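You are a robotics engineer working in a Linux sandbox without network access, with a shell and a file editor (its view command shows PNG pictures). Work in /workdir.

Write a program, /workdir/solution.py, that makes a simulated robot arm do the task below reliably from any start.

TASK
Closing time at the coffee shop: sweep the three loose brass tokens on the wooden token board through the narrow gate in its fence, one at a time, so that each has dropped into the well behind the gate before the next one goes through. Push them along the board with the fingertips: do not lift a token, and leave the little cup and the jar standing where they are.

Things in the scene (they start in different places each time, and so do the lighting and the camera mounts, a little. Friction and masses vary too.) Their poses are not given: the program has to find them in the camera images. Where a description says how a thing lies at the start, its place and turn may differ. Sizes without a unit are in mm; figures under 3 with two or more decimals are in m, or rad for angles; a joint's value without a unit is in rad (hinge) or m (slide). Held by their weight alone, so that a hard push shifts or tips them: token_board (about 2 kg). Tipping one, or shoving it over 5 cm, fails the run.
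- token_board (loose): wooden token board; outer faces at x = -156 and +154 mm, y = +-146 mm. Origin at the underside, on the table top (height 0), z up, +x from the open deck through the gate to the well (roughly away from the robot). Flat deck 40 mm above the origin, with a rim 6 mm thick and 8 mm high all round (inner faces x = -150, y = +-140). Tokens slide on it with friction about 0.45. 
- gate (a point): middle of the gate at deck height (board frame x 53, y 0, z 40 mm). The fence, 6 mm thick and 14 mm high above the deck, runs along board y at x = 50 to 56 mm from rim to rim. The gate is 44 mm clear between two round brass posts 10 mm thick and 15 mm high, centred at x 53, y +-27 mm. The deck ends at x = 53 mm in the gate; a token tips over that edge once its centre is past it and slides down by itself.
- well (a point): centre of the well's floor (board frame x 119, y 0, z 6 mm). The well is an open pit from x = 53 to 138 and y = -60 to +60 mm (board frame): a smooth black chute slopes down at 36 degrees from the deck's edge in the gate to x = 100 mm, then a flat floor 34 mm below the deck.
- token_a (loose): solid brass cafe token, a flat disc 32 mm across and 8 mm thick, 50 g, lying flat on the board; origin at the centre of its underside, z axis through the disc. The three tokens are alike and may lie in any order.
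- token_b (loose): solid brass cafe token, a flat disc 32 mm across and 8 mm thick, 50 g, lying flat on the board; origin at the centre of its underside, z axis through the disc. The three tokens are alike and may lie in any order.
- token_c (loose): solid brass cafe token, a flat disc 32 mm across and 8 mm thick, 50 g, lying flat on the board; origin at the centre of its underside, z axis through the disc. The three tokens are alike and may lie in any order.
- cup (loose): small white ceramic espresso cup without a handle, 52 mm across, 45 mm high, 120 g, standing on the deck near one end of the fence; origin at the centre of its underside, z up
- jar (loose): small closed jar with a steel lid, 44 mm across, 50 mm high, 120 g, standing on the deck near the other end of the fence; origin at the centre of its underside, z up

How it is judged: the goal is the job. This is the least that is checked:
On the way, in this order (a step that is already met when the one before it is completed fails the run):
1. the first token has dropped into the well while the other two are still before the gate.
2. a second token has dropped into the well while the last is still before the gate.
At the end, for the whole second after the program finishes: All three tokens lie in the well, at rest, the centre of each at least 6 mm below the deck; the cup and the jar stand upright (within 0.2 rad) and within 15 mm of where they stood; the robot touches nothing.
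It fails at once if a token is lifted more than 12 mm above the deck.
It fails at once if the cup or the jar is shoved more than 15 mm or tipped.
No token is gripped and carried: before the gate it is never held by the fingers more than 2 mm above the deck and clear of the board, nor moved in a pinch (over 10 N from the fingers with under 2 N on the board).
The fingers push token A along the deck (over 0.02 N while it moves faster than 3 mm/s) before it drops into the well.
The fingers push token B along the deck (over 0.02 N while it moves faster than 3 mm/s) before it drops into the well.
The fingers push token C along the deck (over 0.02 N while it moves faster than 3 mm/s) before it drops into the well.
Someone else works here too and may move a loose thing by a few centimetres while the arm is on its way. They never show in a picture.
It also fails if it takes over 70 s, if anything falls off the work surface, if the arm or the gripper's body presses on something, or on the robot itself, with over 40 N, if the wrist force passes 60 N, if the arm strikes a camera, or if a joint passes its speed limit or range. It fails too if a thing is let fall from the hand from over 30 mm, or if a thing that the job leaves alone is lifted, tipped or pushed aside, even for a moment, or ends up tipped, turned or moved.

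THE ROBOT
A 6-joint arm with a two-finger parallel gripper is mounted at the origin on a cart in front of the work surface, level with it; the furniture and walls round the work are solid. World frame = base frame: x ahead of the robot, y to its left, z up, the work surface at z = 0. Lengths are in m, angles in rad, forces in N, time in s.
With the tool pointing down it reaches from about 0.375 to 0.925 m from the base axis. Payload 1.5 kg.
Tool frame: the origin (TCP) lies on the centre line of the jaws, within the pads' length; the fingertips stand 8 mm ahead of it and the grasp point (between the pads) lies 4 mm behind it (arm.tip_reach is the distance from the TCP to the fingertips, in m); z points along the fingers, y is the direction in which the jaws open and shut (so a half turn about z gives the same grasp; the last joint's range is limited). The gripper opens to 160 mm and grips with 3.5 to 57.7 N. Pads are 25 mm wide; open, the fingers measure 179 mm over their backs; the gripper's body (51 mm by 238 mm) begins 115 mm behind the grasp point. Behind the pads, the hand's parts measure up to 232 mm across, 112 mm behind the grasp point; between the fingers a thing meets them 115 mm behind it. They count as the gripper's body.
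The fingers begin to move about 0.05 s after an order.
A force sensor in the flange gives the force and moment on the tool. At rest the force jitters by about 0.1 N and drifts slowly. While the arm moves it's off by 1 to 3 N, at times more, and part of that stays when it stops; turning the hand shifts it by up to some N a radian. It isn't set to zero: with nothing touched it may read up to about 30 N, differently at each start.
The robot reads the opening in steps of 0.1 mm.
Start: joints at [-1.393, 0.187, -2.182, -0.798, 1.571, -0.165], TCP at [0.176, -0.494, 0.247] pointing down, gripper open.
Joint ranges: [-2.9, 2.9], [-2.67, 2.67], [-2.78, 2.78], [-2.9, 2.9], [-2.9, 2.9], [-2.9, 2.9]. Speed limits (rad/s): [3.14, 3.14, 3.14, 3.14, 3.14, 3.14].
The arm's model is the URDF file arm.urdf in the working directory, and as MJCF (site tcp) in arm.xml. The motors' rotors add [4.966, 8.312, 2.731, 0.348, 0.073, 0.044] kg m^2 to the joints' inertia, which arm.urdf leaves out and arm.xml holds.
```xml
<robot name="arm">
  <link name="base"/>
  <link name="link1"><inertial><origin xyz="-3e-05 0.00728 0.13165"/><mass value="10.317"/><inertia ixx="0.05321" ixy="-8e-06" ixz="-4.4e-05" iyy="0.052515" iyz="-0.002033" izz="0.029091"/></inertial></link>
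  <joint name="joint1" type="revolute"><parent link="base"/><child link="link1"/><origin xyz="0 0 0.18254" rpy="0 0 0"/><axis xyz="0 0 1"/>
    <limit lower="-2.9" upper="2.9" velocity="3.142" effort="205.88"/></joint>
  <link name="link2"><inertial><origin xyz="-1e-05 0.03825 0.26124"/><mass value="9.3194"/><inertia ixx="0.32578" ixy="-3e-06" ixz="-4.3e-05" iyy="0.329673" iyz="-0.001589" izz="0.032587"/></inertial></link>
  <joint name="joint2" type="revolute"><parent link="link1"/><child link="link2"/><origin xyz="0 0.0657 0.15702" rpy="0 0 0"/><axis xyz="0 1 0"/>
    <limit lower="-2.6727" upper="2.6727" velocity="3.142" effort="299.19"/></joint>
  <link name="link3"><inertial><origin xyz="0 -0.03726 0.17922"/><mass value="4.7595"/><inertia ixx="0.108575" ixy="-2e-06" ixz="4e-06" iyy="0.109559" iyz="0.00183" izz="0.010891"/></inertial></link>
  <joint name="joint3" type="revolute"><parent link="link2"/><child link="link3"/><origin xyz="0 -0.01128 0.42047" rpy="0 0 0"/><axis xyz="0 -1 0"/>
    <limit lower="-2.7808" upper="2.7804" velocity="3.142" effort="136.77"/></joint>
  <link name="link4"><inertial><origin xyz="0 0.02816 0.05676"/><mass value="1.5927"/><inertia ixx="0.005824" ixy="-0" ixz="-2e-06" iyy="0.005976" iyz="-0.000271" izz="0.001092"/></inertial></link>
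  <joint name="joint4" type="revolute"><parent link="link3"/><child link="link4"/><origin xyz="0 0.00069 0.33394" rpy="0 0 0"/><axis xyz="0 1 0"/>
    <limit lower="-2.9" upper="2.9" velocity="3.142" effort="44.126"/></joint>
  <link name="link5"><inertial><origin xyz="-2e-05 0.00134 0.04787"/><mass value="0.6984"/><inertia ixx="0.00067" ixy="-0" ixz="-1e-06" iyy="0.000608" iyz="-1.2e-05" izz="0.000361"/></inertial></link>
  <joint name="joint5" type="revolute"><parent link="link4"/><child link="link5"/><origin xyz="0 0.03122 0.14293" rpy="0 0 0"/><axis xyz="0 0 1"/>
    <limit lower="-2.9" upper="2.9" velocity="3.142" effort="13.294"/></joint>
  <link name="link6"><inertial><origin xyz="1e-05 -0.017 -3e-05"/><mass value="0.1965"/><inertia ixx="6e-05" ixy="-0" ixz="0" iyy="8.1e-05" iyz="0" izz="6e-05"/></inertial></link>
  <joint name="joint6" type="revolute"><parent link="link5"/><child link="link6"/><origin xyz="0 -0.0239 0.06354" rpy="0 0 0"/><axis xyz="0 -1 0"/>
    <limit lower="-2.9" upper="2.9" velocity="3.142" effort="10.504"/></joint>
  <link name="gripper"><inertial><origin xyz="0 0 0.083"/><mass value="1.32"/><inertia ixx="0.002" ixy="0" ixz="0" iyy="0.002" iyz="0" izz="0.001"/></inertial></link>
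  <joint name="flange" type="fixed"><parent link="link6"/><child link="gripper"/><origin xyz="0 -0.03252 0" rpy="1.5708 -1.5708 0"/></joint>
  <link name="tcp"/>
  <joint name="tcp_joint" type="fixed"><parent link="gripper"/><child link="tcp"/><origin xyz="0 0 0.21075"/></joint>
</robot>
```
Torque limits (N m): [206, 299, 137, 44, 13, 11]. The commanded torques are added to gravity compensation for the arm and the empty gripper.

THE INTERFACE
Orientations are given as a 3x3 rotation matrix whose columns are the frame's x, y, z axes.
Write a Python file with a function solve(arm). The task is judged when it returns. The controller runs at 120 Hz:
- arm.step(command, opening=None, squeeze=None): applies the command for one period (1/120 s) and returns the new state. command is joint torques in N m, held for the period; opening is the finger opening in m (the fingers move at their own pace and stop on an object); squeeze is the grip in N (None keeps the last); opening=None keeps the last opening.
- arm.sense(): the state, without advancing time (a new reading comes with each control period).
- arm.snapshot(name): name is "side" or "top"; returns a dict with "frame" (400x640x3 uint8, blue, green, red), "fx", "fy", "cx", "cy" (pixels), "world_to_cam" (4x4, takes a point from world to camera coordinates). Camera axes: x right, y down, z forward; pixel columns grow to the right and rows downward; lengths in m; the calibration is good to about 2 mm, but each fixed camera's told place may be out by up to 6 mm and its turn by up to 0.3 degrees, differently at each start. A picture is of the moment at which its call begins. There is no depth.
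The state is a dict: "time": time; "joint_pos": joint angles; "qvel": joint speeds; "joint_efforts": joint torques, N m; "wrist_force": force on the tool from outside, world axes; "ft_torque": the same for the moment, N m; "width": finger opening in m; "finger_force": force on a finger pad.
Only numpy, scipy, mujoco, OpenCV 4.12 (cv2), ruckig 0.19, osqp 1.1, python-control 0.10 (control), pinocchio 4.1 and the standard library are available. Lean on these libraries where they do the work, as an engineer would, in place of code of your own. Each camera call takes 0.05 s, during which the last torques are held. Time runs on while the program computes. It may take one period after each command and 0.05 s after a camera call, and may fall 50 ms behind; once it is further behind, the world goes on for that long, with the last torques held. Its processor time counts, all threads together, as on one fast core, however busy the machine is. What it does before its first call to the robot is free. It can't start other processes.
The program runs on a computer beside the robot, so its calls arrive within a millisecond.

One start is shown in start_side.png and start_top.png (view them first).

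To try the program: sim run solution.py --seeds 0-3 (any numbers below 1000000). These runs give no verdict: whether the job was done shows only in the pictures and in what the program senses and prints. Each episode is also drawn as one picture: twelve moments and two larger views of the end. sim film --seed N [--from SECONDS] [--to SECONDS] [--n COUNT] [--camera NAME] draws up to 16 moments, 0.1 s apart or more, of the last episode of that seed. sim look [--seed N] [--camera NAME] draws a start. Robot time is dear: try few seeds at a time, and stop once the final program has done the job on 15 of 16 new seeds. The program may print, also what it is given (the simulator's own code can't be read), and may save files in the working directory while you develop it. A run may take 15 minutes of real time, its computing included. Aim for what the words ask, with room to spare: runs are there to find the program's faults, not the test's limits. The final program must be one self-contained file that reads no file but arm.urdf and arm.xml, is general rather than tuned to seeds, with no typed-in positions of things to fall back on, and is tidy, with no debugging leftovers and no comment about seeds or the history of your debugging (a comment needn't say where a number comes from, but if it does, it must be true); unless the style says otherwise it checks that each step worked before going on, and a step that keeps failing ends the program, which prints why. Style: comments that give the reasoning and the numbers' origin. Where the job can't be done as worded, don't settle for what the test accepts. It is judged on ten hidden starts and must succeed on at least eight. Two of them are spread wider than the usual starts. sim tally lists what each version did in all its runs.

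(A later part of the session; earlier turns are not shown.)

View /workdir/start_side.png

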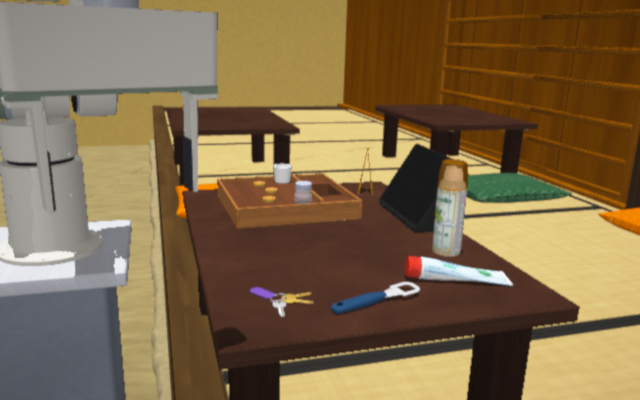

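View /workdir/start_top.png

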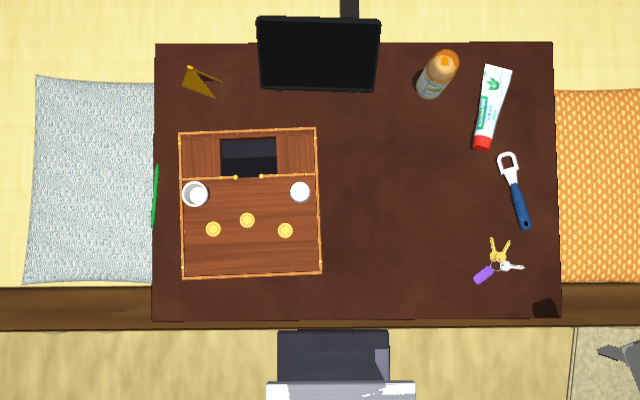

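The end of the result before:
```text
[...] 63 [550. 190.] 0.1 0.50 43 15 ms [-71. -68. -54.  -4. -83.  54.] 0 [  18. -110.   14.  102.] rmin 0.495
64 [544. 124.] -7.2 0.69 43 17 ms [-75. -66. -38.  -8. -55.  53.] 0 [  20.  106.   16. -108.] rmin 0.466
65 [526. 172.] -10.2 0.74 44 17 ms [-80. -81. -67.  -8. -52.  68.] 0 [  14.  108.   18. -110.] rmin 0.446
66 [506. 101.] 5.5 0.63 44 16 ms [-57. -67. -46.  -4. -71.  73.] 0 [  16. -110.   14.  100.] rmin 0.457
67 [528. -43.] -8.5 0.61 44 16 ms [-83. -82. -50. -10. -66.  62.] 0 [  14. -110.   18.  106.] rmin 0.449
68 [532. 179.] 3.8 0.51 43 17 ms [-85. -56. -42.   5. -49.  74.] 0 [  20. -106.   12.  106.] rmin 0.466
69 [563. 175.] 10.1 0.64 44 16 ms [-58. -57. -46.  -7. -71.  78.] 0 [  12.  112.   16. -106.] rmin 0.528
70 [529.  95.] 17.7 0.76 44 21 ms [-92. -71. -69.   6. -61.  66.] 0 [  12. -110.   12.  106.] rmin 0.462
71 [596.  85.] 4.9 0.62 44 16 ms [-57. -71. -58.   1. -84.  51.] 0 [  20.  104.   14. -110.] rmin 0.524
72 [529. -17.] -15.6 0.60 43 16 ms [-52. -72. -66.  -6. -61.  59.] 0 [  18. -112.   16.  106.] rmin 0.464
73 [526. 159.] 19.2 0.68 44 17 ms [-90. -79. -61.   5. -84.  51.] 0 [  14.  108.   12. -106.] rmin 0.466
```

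```bash
cd /workdir; cat > dev/rest.py <<'E'


# ---- The hand (m), from the robot's description ----
FINGER_HALF_WIDTH = 0.0125                # pads are 25 mm wide
FINGER_THICKNESS = 0.0095                 # (179 mm over the backs - 160 mm opening) / 2
MIN_REACH = 0.37
# The fingers push edge first, parted so that the token nests between their two edges.
CRADLE_OPENING = 0.020
CRADLE_HALF_SPAN = CRADLE_OPENING / 2 + FINGER_THICKNESS
CRADLE_OFFSET = FINGER_HALF_WIDTH + np.sqrt(TOKEN_R ** 2 - (CRADLE_OPENING / 2) ** 2)
PUSH_Z = DECK_Z + 0.0025
HOVER_Z = DECK_Z + 0.025
TRAVEL_Z = DECK_Z + 0.080
LANDING_GAP = 0.009
LOOK_BACK = 0.035
RELEASE_X = GATE_X + 0.007

DT = 1 / 120


class Robot:
    """Moves the fingertips, pointing straight down, through poses (x, y, tip height, yaw)."""

    BANDWIDTH = 25.0
    FRICTION = np.array([2.0, 2.3, 1.3, 0.45, 0.03, 0.1])
    YAW_LEVER = 0.06

    def __init__(self, arm):
        self.arm = arm
        self.model = mujoco.MjModel.from_xml_path("arm.xml")
        self.model.opt.gravity[:] = 0       # the arm compensates gravity itself
        self.data = mujoco.MjData(self.model)
        self.state = arm.sense()
        self.q_ref = np.array(self.state["joint_pos"])
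        self.v_ref = np.zeros(6)
        self.integral = np.zeros(6)
        self.opening = CRADLE_OPENING
        self.forces = deque(maxlen=12)
        self.pose = self.measured_pose()

    def _kinematics(self, q):
        self.data.qpos[:] = q
        mujoco.mj_kinematics(self.model, self.data)
        mujoco.mj_comPos(self.model, self.data)
        jacobian = np.zeros((6, 6))
        mujoco.mj_jacSite(self.model, self.data, jacobian[:3], jacobian[3:], 0)
        axes = self.data.site_xmat[0].reshape(3, 3)
        return self.data.site_xpos[0] + self.arm.tip_reach * axes[:, 2], axes, jacobian

    def measured_pose(self):
        tip, axes, _ = self._kinematics(self.state["joint_pos"])
        return np.append(tip, np.arctan2(axes[1, 0], axes[0, 0]))

    def _joints_for(self, pose):
        c, s = unit(pose[3])
        wanted = np.array([[c, s, 0], [s, -c, 0], [0, 0, -1]])
        q = self.q_ref.copy()
        for _ in range(2):
            tip, axes, jacobian = self._kinematics(q)
            twist = 0.5 * np.cross(axes.T, wanted.T).sum(axis=0)
            q += np.linalg.solve(jacobian, np.append(pose[:3] - tip, twist))
        return q

    def _servo(self, q_ref, feed_forward=True):
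        v_ref = (q_ref - self.q_ref) / DT if feed_forward else np.zeros(6)
        a_ref = np.clip((v_ref - self.v_ref) / DT, -15, 15) if feed_forward else np.zeros(6)
        error = self.q_ref - self.state["joint_pos"]
        self.integral += error * DT
        w = self.BANDWIDTH
        self.data.qpos[:], self.data.qvel[:] = self.state["joint_pos"], self.state["qvel"]
        mujoco.mj_forward(self.model, self.data)
        accel = (a_ref + 1.8 * w * ((v_ref + self.v_ref) / 2 - self.state["qvel"]) + w ** 2 * error
                 + 0.15 * w ** 3 * self.integral)
        torque = np.zeros(6)
        mujoco.mj_mulM(self.model, self.data, torque, accel)
        torque += self.data.qfrc_bias + self.FRICTION * np.tanh(v_ref / 0.01)
        self.q_ref, self.v_ref = q_ref, v_ref
        self.state = self.arm.step(torque, opening=self.opening)
        self.forces.append(np.array(self.state["wrist_force"]))

    def rest(self, seconds):
        """Hold still; returns the mean force at the end."""
        self.v_ref = np.zeros(6)
        for _ in range(round(seconds / DT)):
            self._servo(self.q_ref)
        return np.mean(self.forces, axis=0)

    def follow(self, poses, speed, accel, force_limit=None, along=None):
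        """Run through `poses`; returns False if it was stopped by a force."""
        path = np.vstack([self.pose, poses])
        arc = np.append(0, np.cumsum(np.linalg.norm(np.diff(path, axis=0) * (1, 1, 1, self.YAW_LEVER), axis=1)))
        limits, profile = ruckig.InputParameter(1), ruckig.Trajectory(1)
        limits.target_position = [arc[-1]]
        limits.max_velocity, limits.max_acceleration, limits.max_jerk = [speed], [accel], [10 * accel]
        ruckig.Ruckig(1).calculate(limits, profile)
        pad = 12
        times = np.clip(np.arange(-pad, profile.duration / DT + pad + 1) * DT, 0, profile.duration)
        progress = [profile.at_time(t)[0][0] for t in times]
        samples = np.column_stack([np.interp(progress, arc, column) for column in path.T])
        samples = gaussian_filter1d(samples, pad / 4, axis=0, mode="nearest")
        zero = self.rest(0.15) if force_limit else None
        for pose in samples:
            self.pose = pose
            self._servo(self._joints_for(pose))
            if force_limit:
                force = np.mean(list(self.forces)[-4:], axis=0) - zero
                if (np.linalg.norm(force) if along is None else -force @ along) > force_limit:
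                    self.v_ref = np.zeros(6)
                    return False
        return True

    def shift(self, offset, speed, accel=1.0, **guard):
        return self.follow([self.pose + np.append(offset, 0)], speed, accel, **guard)

    def to_height(self, z, speed=0.3, accel=1.5, **guard):
        return self.shift((0, 0, z - self.pose[2]), speed, accel, **guard)

    def travel(self, xy, yaw):
        """Rise clear of the cup and jar, then swing round the base to a place at that height."""
        if self.pose[2] < TRAVEL_Z - 0.001:
            self.to_height(TRAVEL_Z)
        ends = [(np.hypot(x, y), np.arctan2(y, x), z, a) for x, y, z, a in (self.pose, (*xy, TRAVEL_Z, yaw))]
        radius, azimuth, z, yaws = np.linspace(*ends, 200).T
        self.follow(np.column_stack([radius[:, None] * unit(azimuth), z, yaws]), 0.55, 1.5)

    def level(self):
        """Turn the hand, which starts a little askew, to point straight down."""
        start, end = self.q_ref, self._joints_for(self.pose)
        for blend in 0.5 - 0.5 * np.cos(np.linspace(0, np.pi, 36)):
            self._servo(start + blend * (end - start))

    def picture(self, bias):
        self.rest(0.15)
        return Picture(self.arm.snapshot("top"), bias)


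Scene = namedtuple("Scene", "board tokens past_gate vessels")


def survey(robot, bias):
    picture = robot.picture(bias)
    board, share = fit_board(picture, search_board(picture))
    if share < 0.5:
        raise Failure(f"cannot make out the board ({share:.0%} of its rim fits)")
    scene = Scene(board, *find_things(picture, board))
    print('survey %.1f' % robot.state['time'], share.round(2), (board * 1e3).round(1), (scene.tokens * 1e3).round(1).tolist(), (scene.past_gate * 1e3).round(0).tolist(), (scene.vessels * 1e3).round(0).tolist())
    return scene


def step_aside(robot, board):
    corners = to_world(board, [start for start, _, _ in RIDGES])
    azimuth = np.arctan2(corners[:, 1], corners[:, 0]).min() - np.radians(20)
    robot.travel(0.45 * unit(azimuth), 0.5 * azimuth)


def pose_change(before, after):
    return np.linalg.norm((after - before) * (1, 1, 0.15))


def still_as_seen(robot, bias, scene):
    picture = robot.picture(bias)
    board, share = fit_board(picture, scene.board)
    bare = []
    for centres, radius, z in ((scene.tokens, 0.013, DECK_Z + TOKEN_H), (scene.vessels, 0.017, VESSEL_Z)):
        for centre in centres:
            ring = centre + radius * unit(np.linspace(0, 2 * np.pi, 32, endpoint=False))
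            blue, green, red = cv2.split(picture.read(picture.bgr, to_world(scene.board, ring)[None], z))
            bare.append(np.mean(green < 0.64 * red))
    print('check %.1f' % robot.state['time'], round(share, 2), round(pose_change(scene.board, board) * 1e3, 1), np.round(bare, 2))
    return share > 0.25 and pose_change(scene.board, board) < 0.003 and max(bare, default=0) < 0.3


def touch(robot, direction, reach):
    along = np.append(direction, 0) if len(direction) == 2 else direction
    if robot.shift(reach * along, 0.015, 0.2, force_limit=2.5, along=along):
        return None
    contact = robot.measured_pose()[:3]
    pressed = robot.rest(0.12)
    robot.shift(-0.004 * along, 0.05)
    f = (robot.rest(0.15) - pressed) @ along
    print('touch', (contact*1e3).round(1), f.round(1))
    return contact if f > 1.0 else None


def feel_well(robot, board):
    ahead, left = unit(board[2]), unit(board[2] + np.pi / 2)
    if not robot.to_height(DECK_Z + 0.022) or not robot.to_height(DECK_Z - 0.009, 0.04, 0.4, force_limit=6):
        return None
    end = touch(robot, ahead, 0.04)
    if end is None:
        return None
    one = touch(robot, left, 0.04)
    if one is None:
        return None
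    play = 2 * (WELL_SIDE - FINGER_THICKNESS) - robot.state["width"]
    robot.shift(np.append(-(play - 0.010) * left, 0), 0.08)
    other = touch(robot, -left, 0.012)
    if other is None:
        return None
    print('play', ((one - other)[:2] @ left - play) * 1e3)
    fl = touch(robot, np.array([0, 0, -1.]), 0.035)
    robot.to_height(DECK_Z - 0.009)
    if abs((one - other)[:2] @ left - play) > 0.004:
        return None
    x = to_board(board, end[:2])[0] + FINGER_HALF_WIDTH - WELL_END
    y = to_board(board, (one + other)[:2] / 2)[1]
    return turn((x, y), board[2])


def calibrate(robot):
    none = np.zeros(2)
    scene = survey(robot, none)
    for _ in range(3):
        robot.opening = 0.060
        robot.travel(to_world(scene.board, (0.105, 0)), scene.board[2])
        bias = feel_well(robot, scene.board) if still_as_seen(robot, none, scene) else None
        robot.opening = CRADLE_OPENING
        step_aside(robot, scene.board)
        before, scene = scene, survey(robot, none)
        if bias is not None and pose_change(before.board, scene.board) < 0.002:
            print('bias', bias * 1e3)
            return bias
    raise Failure("could not find the well's walls by touch")


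def sweep_paths(token, lane):
    """Candidate paths of the token's centre and the hand's heading along them."""
    first, out, into = (v.ravel() for v in np.meshgrid(np.radians(np.arange(-140, 141, 10)), (0.012, 0.03, 0.06), (0.012, 0.03, 0.06)))
    lane_y, lane_heading = lane
    gate = np.array([GATE_X, lane_y])
    entry = gate - np.clip(GATE_X - token[0] - 0.02, 0.004, 0.022) * unit(lane_heading)
    controls = np.stack(np.broadcast_arrays(token, token + out[:, None] * unit(first),
                                            entry - into[:, None] * unit(lane_heading), entry), axis=0)
    return controls, gate + (RELEASE_X - GATE_X) * unit(lane_heading)


def trace(controls, release, count):
    curve = BPoly(controls[:, None], [0, 1])
    u = np.linspace(0, 1, count)
    centres, tangent = curve(u), curve.derivative()(u)
    heading = np.unwrap(np.arctan2(tangent[..., 1], tangent[..., 0]), axis=0)
    landing = centres[:1] - LANDING_GAP * unit(heading[:1])
    through = np.linspace(centres[-1], release, 5)[1:]
    return (np.concatenate([landing, centres, through]),
            np.concatenate([heading[:1], heading, np.repeat(heading[-1:], len(through), axis=0)]))


def clearances(centres, heading, obstacles, radius):
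    """Gaps from the token and from the fingers to the nearest of some round obstacles."""
    offset = obstacles - centres[..., None, :]
    c, s = np.cos(heading)[..., None], np.sin(heading)[..., None]
    ahead = np.abs(offset[..., 0] * c + offset[..., 1] * s + CRADLE_OFFSET) - FINGER_HALF_WIDTH
    aside = np.abs(offset[..., 1] * c - offset[..., 0] * s) - CRADLE_HALF_SPAN
    fingers = np.hypot(np.maximum(ahead, 0), np.maximum(aside, 0))
    token = np.hypot(offset[..., 0], offset[..., 1]) - TOKEN_R
    return token.min(axis=-1, initial=1) - radius, fingers.min(axis=-1, initial=1) - radius


def plan_sweep(scene, lane):
    fence = np.array([(GATE_X, side * y) for side in (-1, 1) for y in np.linspace(POST_Y, DECK_SIDE, 9)])
    best_cost, best = np.inf, None
    for index, token in enumerate(scene.tokens):
        controls, release = sweep_paths(token, lane)
        centres, heading = trace(controls, release, 20)
        hand = centres - CRADLE_OFFSET * unit(heading)
        c, s = np.abs(np.cos(heading)), np.abs(np.sin(heading))
        rim = np.minimum(hand[..., 0] - DECK_BACK - FINGER_HALF_WIDTH * c - CRADLE_HALF_SPAN * s,
                         DECK_SIDE - np.abs(hand[..., 1]) - FINGER_HALF_WIDTH * s - CRADLE_HALF_SPAN * c)
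        token_rim = np.minimum(centres[..., 0] - DECK_BACK, DECK_SIDE - np.abs(centres[..., 1])) - TOKEN_R
        to_tokens = clearances(centres, heading, np.delete(scene.tokens, index, axis=0), TOKEN_R)
        to_vessels = clearances(centres, heading, scene.vessels, VESSEL_R)
        to_fence = clearances(centres, heading, fence, POST_R)
        reach = np.linalg.norm(to_world(scene.board, hand), axis=-1) - MIN_REACH
        # (gaps, least allowed, wanted)
        rules = [(to_vessels[0][2:], 0.000, 0.015), (to_vessels[1], 0.004, 0.018),
                 (to_tokens[0][2:], -0.004, 0.008), (to_tokens[1], -0.004, 0.010), (to_tokens[1][:1], 0.002, 0.010),
                 (to_fence[0][2:], -0.001, 0.003), (to_fence[1], 0.001, 0.003),
                 (token_rim[2:], -0.001, 0.005), (rim, 0.002, 0.008), (reach, -0.005, 0.01)]
        turning = np.abs(np.diff(heading, axis=0))
        cost = (np.linalg.norm(np.diff(centres, axis=0), axis=-1).sum(axis=0)
                + 0.03 * turning.sum(axis=0) + 0.1 * (turning ** 2).sum(axis=0))
        cost[(turning.max(axis=0) > 0.8) | (np.abs(heading).max(axis=0) > np.radians(141))] = np.inf
        for gaps, least, wanted in rules:
            gap = gaps.min(axis=0)
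            cost += np.where(gap < least, np.inf, 0.2 * (np.maximum(wanted - gap, 0) / (wanted - least)) ** 2)
        pick = cost.argmin()
        if cost[pick] < best_cost:
            best_cost, best = cost[pick], trace(controls[:, pick], release, 150)
    if best is None:
        raise Failure("no token can be pushed to the gate without disturbing something")
    centres, heading = best
    print('plan', (centres[1] * 1e3).round(), np.degrees(heading[[0]]).round(), best_cost.round(3))
    hand = to_world(scene.board, centres - CRADLE_OFFSET * unit(heading))
    return np.column_stack([hand, np.full(len(hand), PUSH_Z), heading + scene.board[2]])


def sweep(robot, bias, scene, path):
    landing, yaw = path[0, :2], path[0, 3]
    hover = landing - LOOK_BACK * unit(yaw)
    hover *= max(1, MIN_REACH / np.linalg.norm(hover))
    robot.travel(hover, yaw)
    robot.to_height(HOVER_Z)
    if not still_as_seen(robot, bias, scene):
        return "something was moved"
    robot.follow([(*landing, DECK_Z + 0.014, yaw)], 0.2, 1.0)
    if not robot.to_height(PUSH_Z, 0.03, 0.4, force_limit=6):
        return "the fingers came down on something"
    free = robot.follow(path[1:], 0.06, 0.4, force_limit=7)
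    robot.rest(0.2)
    robot.shift(np.append(-0.006 * unit(robot.pose[3]), 0), 0.08)
    return None if free else "the push met resistance"


def solve(arm):
    robot = Robot(arm)
    robot.level()
    bias = calibrate(robot)
    lanes = [(0, 0), (0, 0), (0, 0)]
    scene = survey(robot, bias)
    for _ in range(5):
        if len(scene.tokens) == 0:
            break
        print(sweep(robot, bias, scene, plan_sweep(scene, lanes[len(scene.tokens) - 1])))
        step_aside(robot, scene.board)
        scene = survey(robot, bias)
E
cat > dev/wrap.py <<'E'

_solve = solve
def solve(arm):
    import pickle, time, os
    class W:
        tip_reach = arm.tip_reach
        shots = []; log = []
        def sense(s): return arm.sense()
        def step(s, *a, **k):
            st = arm.step(*a, **k); s.log.append(np.r_[st['time'], st['joint_pos'], st['wrist_force'], st['width'], st['finger_force'], s.robot.q_ref if hasattr(s,'robot') else np.zeros(6)]); return st
        def snapshot(s, n):
            r = arm.snapshot(n); s.shots.append((arm.sense()['time'], r)); return r
    w = W(); init = Robot.__init__
    def ini(self, a): init(self, a); w.robot = self
    Robot.__init__ = ini
    try: _solve(w)
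    finally:
        w.robot.rest(0.05)
        name = 'dev/rec/%d_%.4f.pkl' % (time.time(), w.shots[0][1]['fx'])
        pickle.dump((w.shots, np.array(w.log)), open(name, 'wb')); print(name)
E
mkdir -p dev/rec
(cat <<'E'
from collections import deque, namedtuple
import mujoco, ruckig
from scipy.interpolate import BPoly
from scipy.ndimage import gaussian_filter1d
E
cat dev/vision.py dev/rest.py dev/wrap.py) > dev/t.py
cat > dev/tp.py <<'E'
import sys,time; sys.path.insert(0,'dev')
from t import *
for toks in ([[-59,-82],[-33,1],[-58,79]],[[-59,-82],[-58,79]],[[-30,100]],[[-90,110]],[[0,60]],[[30,40]]):
    t=time.time()
    try: p=plan_sweep(Scene(np.array([.51,.01,-.3]),np.array(toks)/1e3,[],np.array([[14,110],[14,-110]])/1e3),(0,0))
    except Failure as e: print(toks,e)
    print(time.time()-t)
E
python3 dev/tp.py && sim run dev/t.py --seeds 0-1
```

```text
plan [-33.   1.] [0.] 0.103
0.026784658432006836
plan [-58.  79.] [-50.] 0.194
0.015727758407592773
[[-30, 100]] no token can be pushed to the gate without disturbing something
0.007415294647216797
plan [-90. 110.] [-10.] 0.541
0.007570981979370117
[[0, 60]] no token can be pushed to the gate without disturbing something
0.007729530334472656
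[[30, 40]] no token can be pushed to the gate without disturbing something
0.007753133773803711
seed 0: ran (64.03 s, 0.57 s of it while the program computed)
  peaks (forces smoothed over 0.04 s; joint_speed as a share of its limit): {'wrist_N': 8.71, 'joint_speed': 0.72}
  printed:
    survey 0.5 0.97 [ 510.3   11.5 -342.3] [[-58.5, -82.3], [-33.4, 0.7], [-58.4, 79.1]] [] [[14.0, 110.0], [14.0, -110.0]]
    check 2.6 0.58 0.1 [0. 0. 0. 0. 0.]
    touch [625.9 -29.7  30.9] 3.6
    touch [628.7 -10.7  31. ] 1.7
    touch [614.9 -49.1  31.1] 2.3
    play -0.12920022441113843
    touch [615.8 -46.8   6. ] 7.2
    survey 17.3 0.97 [ 510.3   11.5 -342.3] [[-58.5, -82.3], [-33.4, 0.7], [-58.4, 79.1]] [] [[14.0, 110.0], [14.0, -110.0]]
    bias [-3.20467857 -0.57810249]
    survey 17.6 0.97 [ 507.1   11.  -342.3] [[-58.5, -82.3], [-58.4, 79.1], [-33.5, 0.7]] [] [[14.0, 110.0], [14.0, -110.0]]
    plan [-34.   1.] [0.] 0.103
    check 19.8 0.85 0.0 [0. 0. 0. 0. 0.]
    None
    survey 26.7 0.97 [ 507.1   11.  -342.3] [[-58.5, -82.3], [-58.5, 79.1]] [[116.0, 0.0]] [[14.0, 110.0], [14.0, -110.0]]
    plan [-58.  79.] [-50.] 0.194
    check 29.2 0.89 0.1 [0. 0. 0. 0.]
    the push met resistance
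    survey 36.8 0.97 [ 507.1   11.  -342.3] [[32.5, -0.0], [-58.5, -82.4]] [[116.0, 0.0]] [[14.0, 110.0], [14.0, -110.0]]
    plan [32. -0.] [0.] 0.037
    check 39.0 0.84 0.1 [0. 0. 0. 0.]
    None
    survey 44.8 0.97 [ 507.1   11.  -342.3] [[-58.5, -82.4]] [[116.0, 0.0], [88.0, 0.0]] [[14.0, 110.0], [14.0, -110.0]]
    plan [-59. -82.] [50.] 0.198
    check 46.8 0.9 0.1 [0. 0. 0.]
    the push met resistance
    survey 54.5 0.97 [ 507.1   11.  -342.3] [[33.9, 0.4]] [[116.0, 0.0], [88.0, 0.0]] [[14.0, 110.0], [14.0, -110.0]]
    plan [34.  0.] [0.] 0.042
    check 56.7 0.84 0.1 [0. 0. 0.]
    None
    survey 62.6 0.97 [ 507.1   11.  -342.3] [] [[86.0, 0.0], [116.0, 0.0], [62.0, 0.0]] [[14.0, 110.0], [14.0, -110.0]]
    dev/rec/1799221832_628.6066.pkl
seed 1: ran (50.28 s, 0.44 s of it while the program computed)
  peaks (forces smoothed over 0.04 s; joint_speed as a share of its limit): {'wrist_N': 7.9, 'joint_speed': 0.56}
  printed:
    survey 0.5 0.99 [551.  147.1 313.3] [[-61.1, -65.6], [-81.1, 64.7], [-49.7, 1.1]] [] [[14.0, -110.0], [12.0, 108.0]]
    check 3.1 0.58 0.2 [0. 0. 0. 0. 0.]
    touch [672.1 186.4  30.8] 4.5
    touch [664.5 197.5  31.1] 2.1
    touch [677.3 158.6  31. ] 3.0
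    play -0.09330736337998663
    touch [676.5 161.4   6. ] 6.1
    survey 17.9 0.99 [551.  147.1 313.2] [[-49.7, 1.1], [-60.9, -65.6], [-81.1, 64.7]] [] [[14.0, -110.0], [12.0, 106.0]]
    bias [ 3.97498173 -6.59542895]
    survey 18.2 0.99 [555.  140.5 313.2] [[-61.1, -65.6], [-81.0, 64.7], [-49.7, 1.1]] [] [[14.0, -110.0], [12.0, 106.0]]
    plan [-50.   1.] [0.] 0.12
    check 20.4 0.79 0.2 [0. 0. 0. 0. 0.]
    None
    survey 27.7 0.99 [555.  140.5 313.3] [[-81.1, 64.7], [-61.0, -65.7]] [[110.0, -2.0]] [[14.0, -110.0], [12.0, 106.0]]
    plan [-61. -66.] [40.] 0.18
    check 29.8 0.85 0.1 [0. 0. 0. 0.]
    None
    survey 38.0 0.99 [555.  140.5 313.4] [[-81.1, 64.7]] [[112.0, -2.0], [84.0, -2.0]] [[14.0, -110.0], [12.0, 106.0]]
    plan [-81.  65.] [-30.] 0.193
    check 40.4 0.9 0.1 [0. 0. 0.]
    None
    survey 48.8 0.99 [555.  140.5 313.3] [] [[70.0, 0.0], [114.0, -2.0], [90.0, -2.0]] [[14.0, -110.0], [12.0, 106.0]]
    dev/rec/1799221824_628.6066.pkl
seed 0 drawn, picture: /workdir/pics/film_4_0.png
seed 1 drawn, picture: /workdir/pics/film_4_1.png
2 run
```

View /workdir/pics/film_4_0.png

```bash
cd /workdir; cat > dev/lg.py <<'E'
import sys,pickle; sys.path.insert(0,'dev')
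from t import *
shots,L=pickle.load(open(sys.argv[1],'rb'))
class A:
    tip_reach=.008
    def sense(s): return {'joint_pos':L[0,1:7]}
R=Robot(A()); np.set_printoptions(precision=1,suppress=True,linewidth=200)
P=Picture(shots[0][1],np.array([float(sys.argv[4]),float(sys.argv[5])])/1e3); b,_=fit_board(P,search_board(P))
S=L[(L[:,0]>float(sys.argv[2]))&(L[:,0]<float(sys.argv[3]))]
for r in S[::int(sys.argv[6])]:
    p,ax,_=R._kinematics(r[1:7]); p=p.copy(); yaw=np.arctan2(ax[1,0],ax[0,0]); pr=R._kinematics(r[12:18])[0]
    print('%.2f'%r[0],to_board(b,p[:2])*1e3,'%.1f %.0f'%(p[2]*1e3,np.degrees(yaw-b[2])),(p-pr)*1e3,r[7:10]-S[0,7:10],'%.1f %.1f'%(r[10]*1e3,r[11]))
E
python3 dev/lg.py dev/rec/1799221832_628.6066.pkl 30.8 34.6 -3.2 -0.58 6
```

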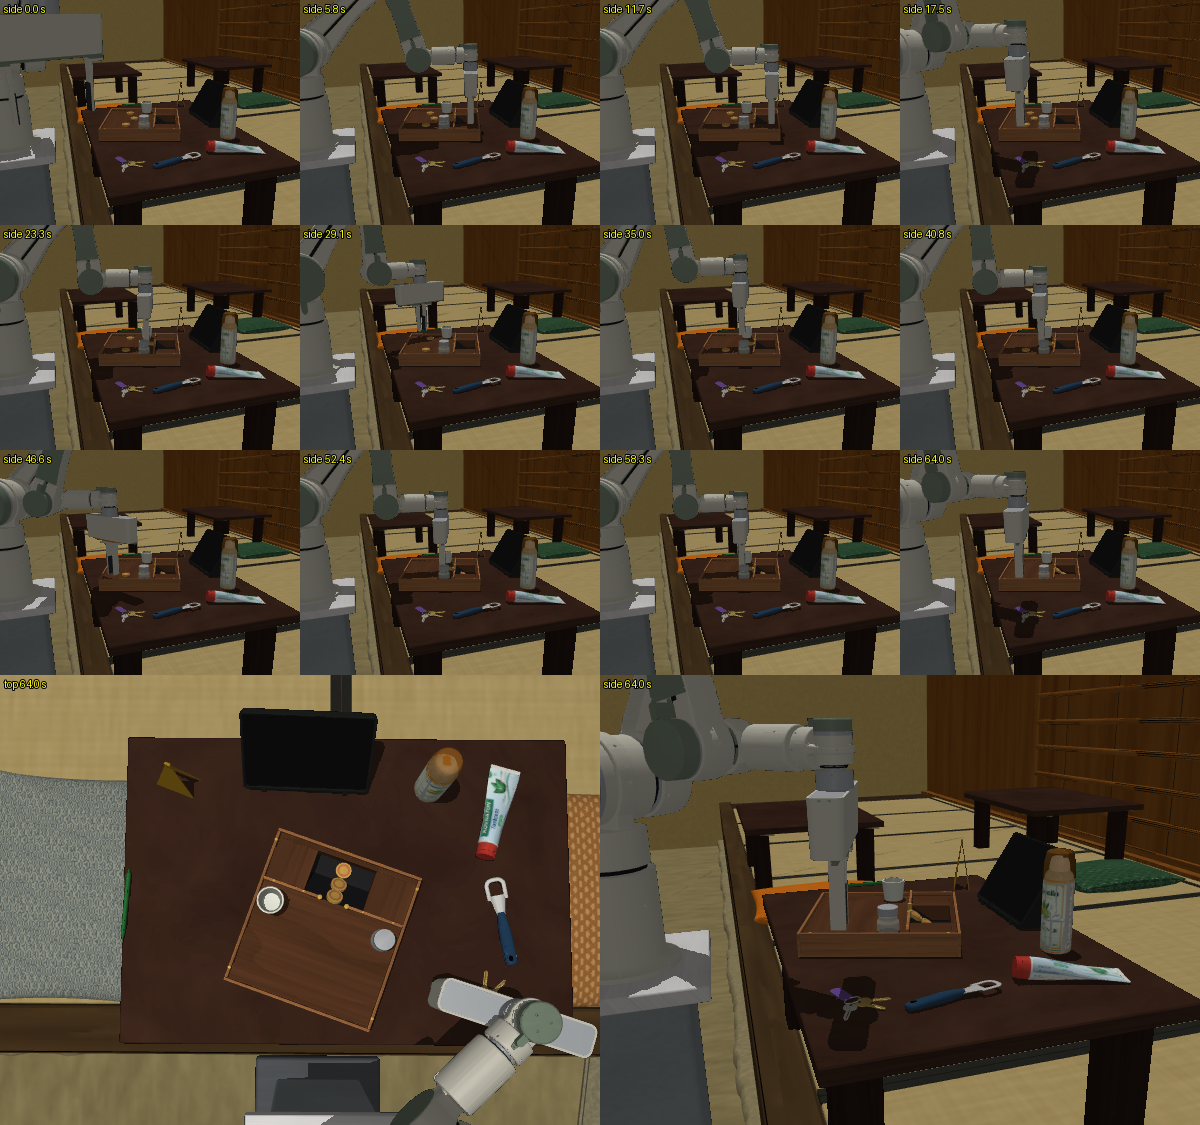

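```text
30.81 [-80.1 105.2] 42.8 -50 [ 0.2 -0.1  0.3] [0. 0. 0.] 20.0 0.0
30.86 [-80.2 105.1] 42.7 -50 [ 0.1 -0.1  0.2] [ 0.1 -0.1 -0.5] 20.0 0.0
30.91 [-80.2 105.1] 42.6 -50 [ 0.1 -0.1  0.1] [-0.1 -0.3 -0.3] 20.0 0.0
30.96 [-80.2 105.1] 42.6 -50 [ 0.1 -0.1  0.1] [ 0.  -0.5 -0.1] 20.0 0.0
31.01 [-80.2 105.1] 42.6 -50 [ 0.1 -0.1  0.1] [ 0.3 -0.3 -0.5] 20.0 0.0
31.06 [-80.2 105.1] 42.6 -50 [ 0.1 -0.1  0.1] [ 0.1 -0.4 -0.3] 20.0 0.0
31.11 [-80.2 105.1] 42.5 -50 [ 0.1 -0.1  0. ] [ 0.2 -0.4 -0.5] 20.0 0.0
31.16 [-80.2 105.1] 42.5 -50 [ 0.  -0.1  0. ] [ 0.2  0.  -0.4] 20.0 0.0
31.21 [-80.1 104.9] 42.5 -50 [-0.  0.  0.] [-0.1  0.2 -0.4] 20.0 0.0
31.26 [-79.4 104. ] 42.5 -50 [-0.  -0.1  0. ] [ 0.1  1.  -1.5] 20.0 0.0
31.31 [-77.9 102.5] 42.6 -50 [ 0.2 -0.2  0.1] [ 0.6  1.  -1.8] 20.0 0.0
31.36 [-75.9 100.4] 42.8 -50 [ 0.5 -0.3  0.3] [-0.1  0.1 -1. ] 20.0 0.0
31.41 [-74.   98.1] 42.7 -50 [ 0.5 -0.3  0.2] [ 0.2 -0.1 -0.6] 20.0 0.0
31.46 [-72.4  95.9] 42.6 -50 [ 0.3 -0.1  0.1] [-1.1  0.5 -0.3] 20.0 0.1
31.51 [-70.7  93.7] 42.6 -50 [0.2 0.  0.1] [-1.   0.7 -0.2] 20.0 0.1
31.56 [-68.8  91.3] 42.6 -49 [0.2 0.  0.1] [-0.3 -0.1 -0.8] 20.0 0.1
31.61 [-67.  89.] 42.5 -49 [0.1 0.  0. ] [-0.5  0.1 -0.5] 20.0 0.1
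31.66 [-65.2  86.6] 42.5 -49 [0.1 0.  0. ] [ 0.2  0.6 -0.9] 20.0 0.1
31.71 [-63.3  84.3] 42.5 -48 [ 0.1 -0.  -0. ] [-0.9  0.6 -1.1] 20.0 0.1
31.76 [-61.5  82. ] 42.5 -48 [ 0.  0. -0.] [-0.7  1.2 -0.4] 20.0 0.1
31.81 [-59.6  79.7] 42.4 -48 [-0.   0.  -0.1] [-0.3  0.3 -0.2] 20.0 0.1
31.86 [-57.6  77.4] 42.4 -48 [ 0.  -0.  -0.1] [-0.3  0.7 -0.7] 20.0 0.1
31.91 [-55.7  75.1] 42.4 -47 [ 0.  -0.  -0.1] [-0.  -0.1 -1.4] 20.0 0.1
31.96 [-53.8  72.9] 42.4 -47 [-0.   0.1 -0.1] [-0.9  0.7 -1.2] 20.0 0.1
32.01 [-51.9  70.6] 42.4 -47 [-0.   0.1 -0.1] [-1.1  1.  -0.3] 20.0 0.1
32.06 [-49.9  68.3] 42.4 -46 [ 0.  -0.  -0.1] [-0.8  1.  -0.2] 20.0 0.1
32.11 [-47.9  66.1] 42.4 -46 [ 0.   0.  -0.1] [-0.6  0.6 -0.9] 20.0 0.1
32.16 [-46.   63.9] 42.4 -46 [-0.   0.  -0.1] [-0.9  0.5  0. ] 20.0 0.1
32.21 [-44.   61.6] 42.4 -45 [-0.1  0.  -0.1] [-0.7  0.3 -1. ] 20.0 0.1
32.26 [-42.   59.4] 42.4 -45 [-0.1  0.  -0.1] [-0.3  0.5 -1.6] 20.0 0.1
32.31 [-40.   57.2] 42.4 -45 [-0.   0.  -0.1] [ 0.5 -0.2 -2.1] 20.0 0.1
32.36 [-38.  55.] 42.4 -44 [-0.   0.  -0.1] [-0.9  0.4 -1.2] 20.0 0.1
32.41 [-36.   52.8] 42.4 -44 [-0.   0.  -0.1] [-0.6  1.2 -1.2] 20.0 0.1
32.46 [-33.9  50.6] 42.5 -44 [-0. -0. -0.] [-1.4  0.6 -0.5] 20.0 0.1
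32.51 [-31.9  48.4] 42.5 -43 [-0. -0. -0.] [-0.6  0.6 -1.5] 20.0 0.1
32.56 [-29.9  46.3] 42.5 -43 [-0. -0. -0.] [-1.   0.2 -0.9] 20.0 0.1
32.61 [-27.8  44.2] 42.5 -42 [-0.  0. -0.] [-1.4 -0.8 -0.5] 20.0 0.1
32.66 [-25.8  42. ] 42.5 -42 [-0. -0. -0.] [-0.3 -0.6 -1.3] 20.0 0.1
32.71 [-23.7  39.9] 42.5 -41 [-0.1 -0.  -0. ] [-0.9  0.4 -0.6] 20.0 0.1
32.76 [-21.6  37.8] 42.5 -41 [-0. -0.  0.] [-1.4  0.1  0.4] 20.0 0.1
32.81 [-19.5  35.7] 42.6 -40 [ 0.  -0.   0.1] [-1.5 -0.1 -0.8] 20.0 0.1
32.86 [-17.5  33.6] 42.6 -40 [ 0.  -0.   0.1] [-1.8 -0.  -1.8] 20.0 0.1
32.91 [-15.4  31.5] 42.6 -39 [ 0.  -0.1  0.1] [-1.2 -0.3 -1.6] 20.0 0.1
32.96 [-13.4  29.5] 42.6 -38 [-0.   0.   0.1] [-0.8 -0.2 -1.9] 20.0 0.1
33.01 [-11.4  27.5] 42.7 -37 [0.  0.  0.2] [-2.1  0.  -1.3] 20.0 0.1
33.06 [-9.3 25.4] 42.7 -37 [ 0.1 -0.   0.2] [-1.8  0.3 -0.9] 20.0 0.1
33.11 [-7.4 23.4] 42.7 -36 [ 0.1 -0.   0.2] [-1.1  0.8 -1. ] 20.0 0.1
33.16 [-5.5 21.5] 42.7 -34 [ 0.  -0.   0.2] [-0.4  0.9 -1.3] 20.0 0.1
33.21 [-3.7 19.5] 42.6 -33 [-0.  -0.   0.1] [-0.5  1.  -1.3] 20.0 0.1
33.26 [-2.1 17.7] 42.6 -31 [ 0.  -0.1  0.1] [-0.5  0.5 -1.3] 20.0 0.1
33.31 [-0.6 16. ] 42.6 -30 [ 0.  -0.   0.1] [-1.8  1.1 -1.3] 20.0 0.1
33.36 [ 0.7 14.2] 42.6 -28 [ 0.  -0.   0.1] [-1.6 -0.6 -0.2] 20.0 0.1
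33.41 [ 1.8 12.6] 42.6 -25 [ 0.  -0.1  0.1] [-2.7 -0.6 -1.1] 20.0 0.1
33.46 [ 2.6 11.1] 42.6 -23 [ 0.  -0.   0.1] [-3.1  1.1 -1.6] 20.0 0.1
33.51 [3.3 9.7] 42.6 -21 [ 0.1 -0.   0.1] [-4.4  0.5 -0.9] 20.0 0.1
33.56 [3.8 8.3] 42.6 -18 [ 0.  -0.   0.1] [-3.2 -1.4 -0.9] 20.0 0.1
33.61 [4.3 7.1] 42.6 -15 [ 0.1 -0.   0.1] [-2.9 -0.1 -0.6] 20.0 0.1
33.66 [4.8 5.8] 42.6 -13 [ 0.2 -0.1  0.1] [-3.2 -1.1 -0.5] 20.0 0.1
33.71 [5.1 4.6] 42.5 -10 [ 0.2 -0.   0. ] [-4.3 -0.4 -0.6] 20.0 0.1
33.76 [5.2 3.4] 42.4 -8 [ 0.  -0.  -0.1] [-4.2 -1.1 -2.1] 20.0 0.0
33.81 [5.4 2.2] 42.3 -5 [-0.1 -0.  -0.2] [-3.3 -1.5 -0. ] 20.0 0.0
33.86 [5.5 1. ] 42.2 -2 [-0.2  0.  -0.3] [-4.4 -1.8 -0.3] 20.0 0.0
33.91 [ 6.1 -0. ] 42.2 -0 [-0.6 -0.  -0.3] [-6.7 -2.5  0.1] 20.0 0.1
33.96 [ 8.2 -0.2] 42.6 -0 [ 1.  -0.7  0.1] [-3.6 -3.   0. ] 20.0 0.0
34.01 [7.4 0.1] 42.6 0 [ 0.3 -0.1  0.1] [-5.6 -1.9 -0.1] 20.0 0.0
34.06 [6.4 0. ] 42.0 0 [-0.6  0.1 -0.5] [-5.6 -1.5 -1.8] 20.0 0.0
34.11 [ 6.9 -0.1] 42.2 0 [-0.2 -0.2 -0.3] [-5.4 -1.8 -0.6] 20.0 0.0
34.16 [7.1 0. ] 42.4 0 [-0.  -0.1 -0.1] [-5.5 -1.9 -0.4] 20.0 0.0
34.21 [6.8 0. ] 42.2 0 [-0.3  0.  -0.3] [-5.9 -1.6 -1.3] 20.0 0.0
34.26 [ 6.8 -0. ] 42.3 -0 [-0.1 -0.1 -0.2] [-5.3 -2.3 -1. ] 20.0 0.0
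34.31 [ 6.2 -0.1] 42.5 -0 [ 0.2 -0.3  0. ] [-4.7 -2.1 -1.2] 20.0 0.0
34.36 [3.9 0. ] 42.4 -0 [-0.2 -0.1 -0.1] [-4.2 -2.2 -1. ] 20.0 0.0
34.41 [1.5 0.2] 42.2 -0 [-0.6  0.3 -0.3] [-6.1 -1.6 -1.5] 20.0 0.0
34.46 [1.  0.2] 42.4 -0 [-0.2  0.2 -0.1] [-5.8 -1.8 -1. ] 20.0 0.0
34.51 [1.4 0.1] 42.6 -0 [ 0.3 -0.2  0.1] [-5.  -2.4 -0.4] 20.0 0.0
34.56 [1.3 0.1] 42.5 -0 [ 0.3 -0.1  0. ] [-5.8 -1.8 -0.8] 20.0 0.0
```

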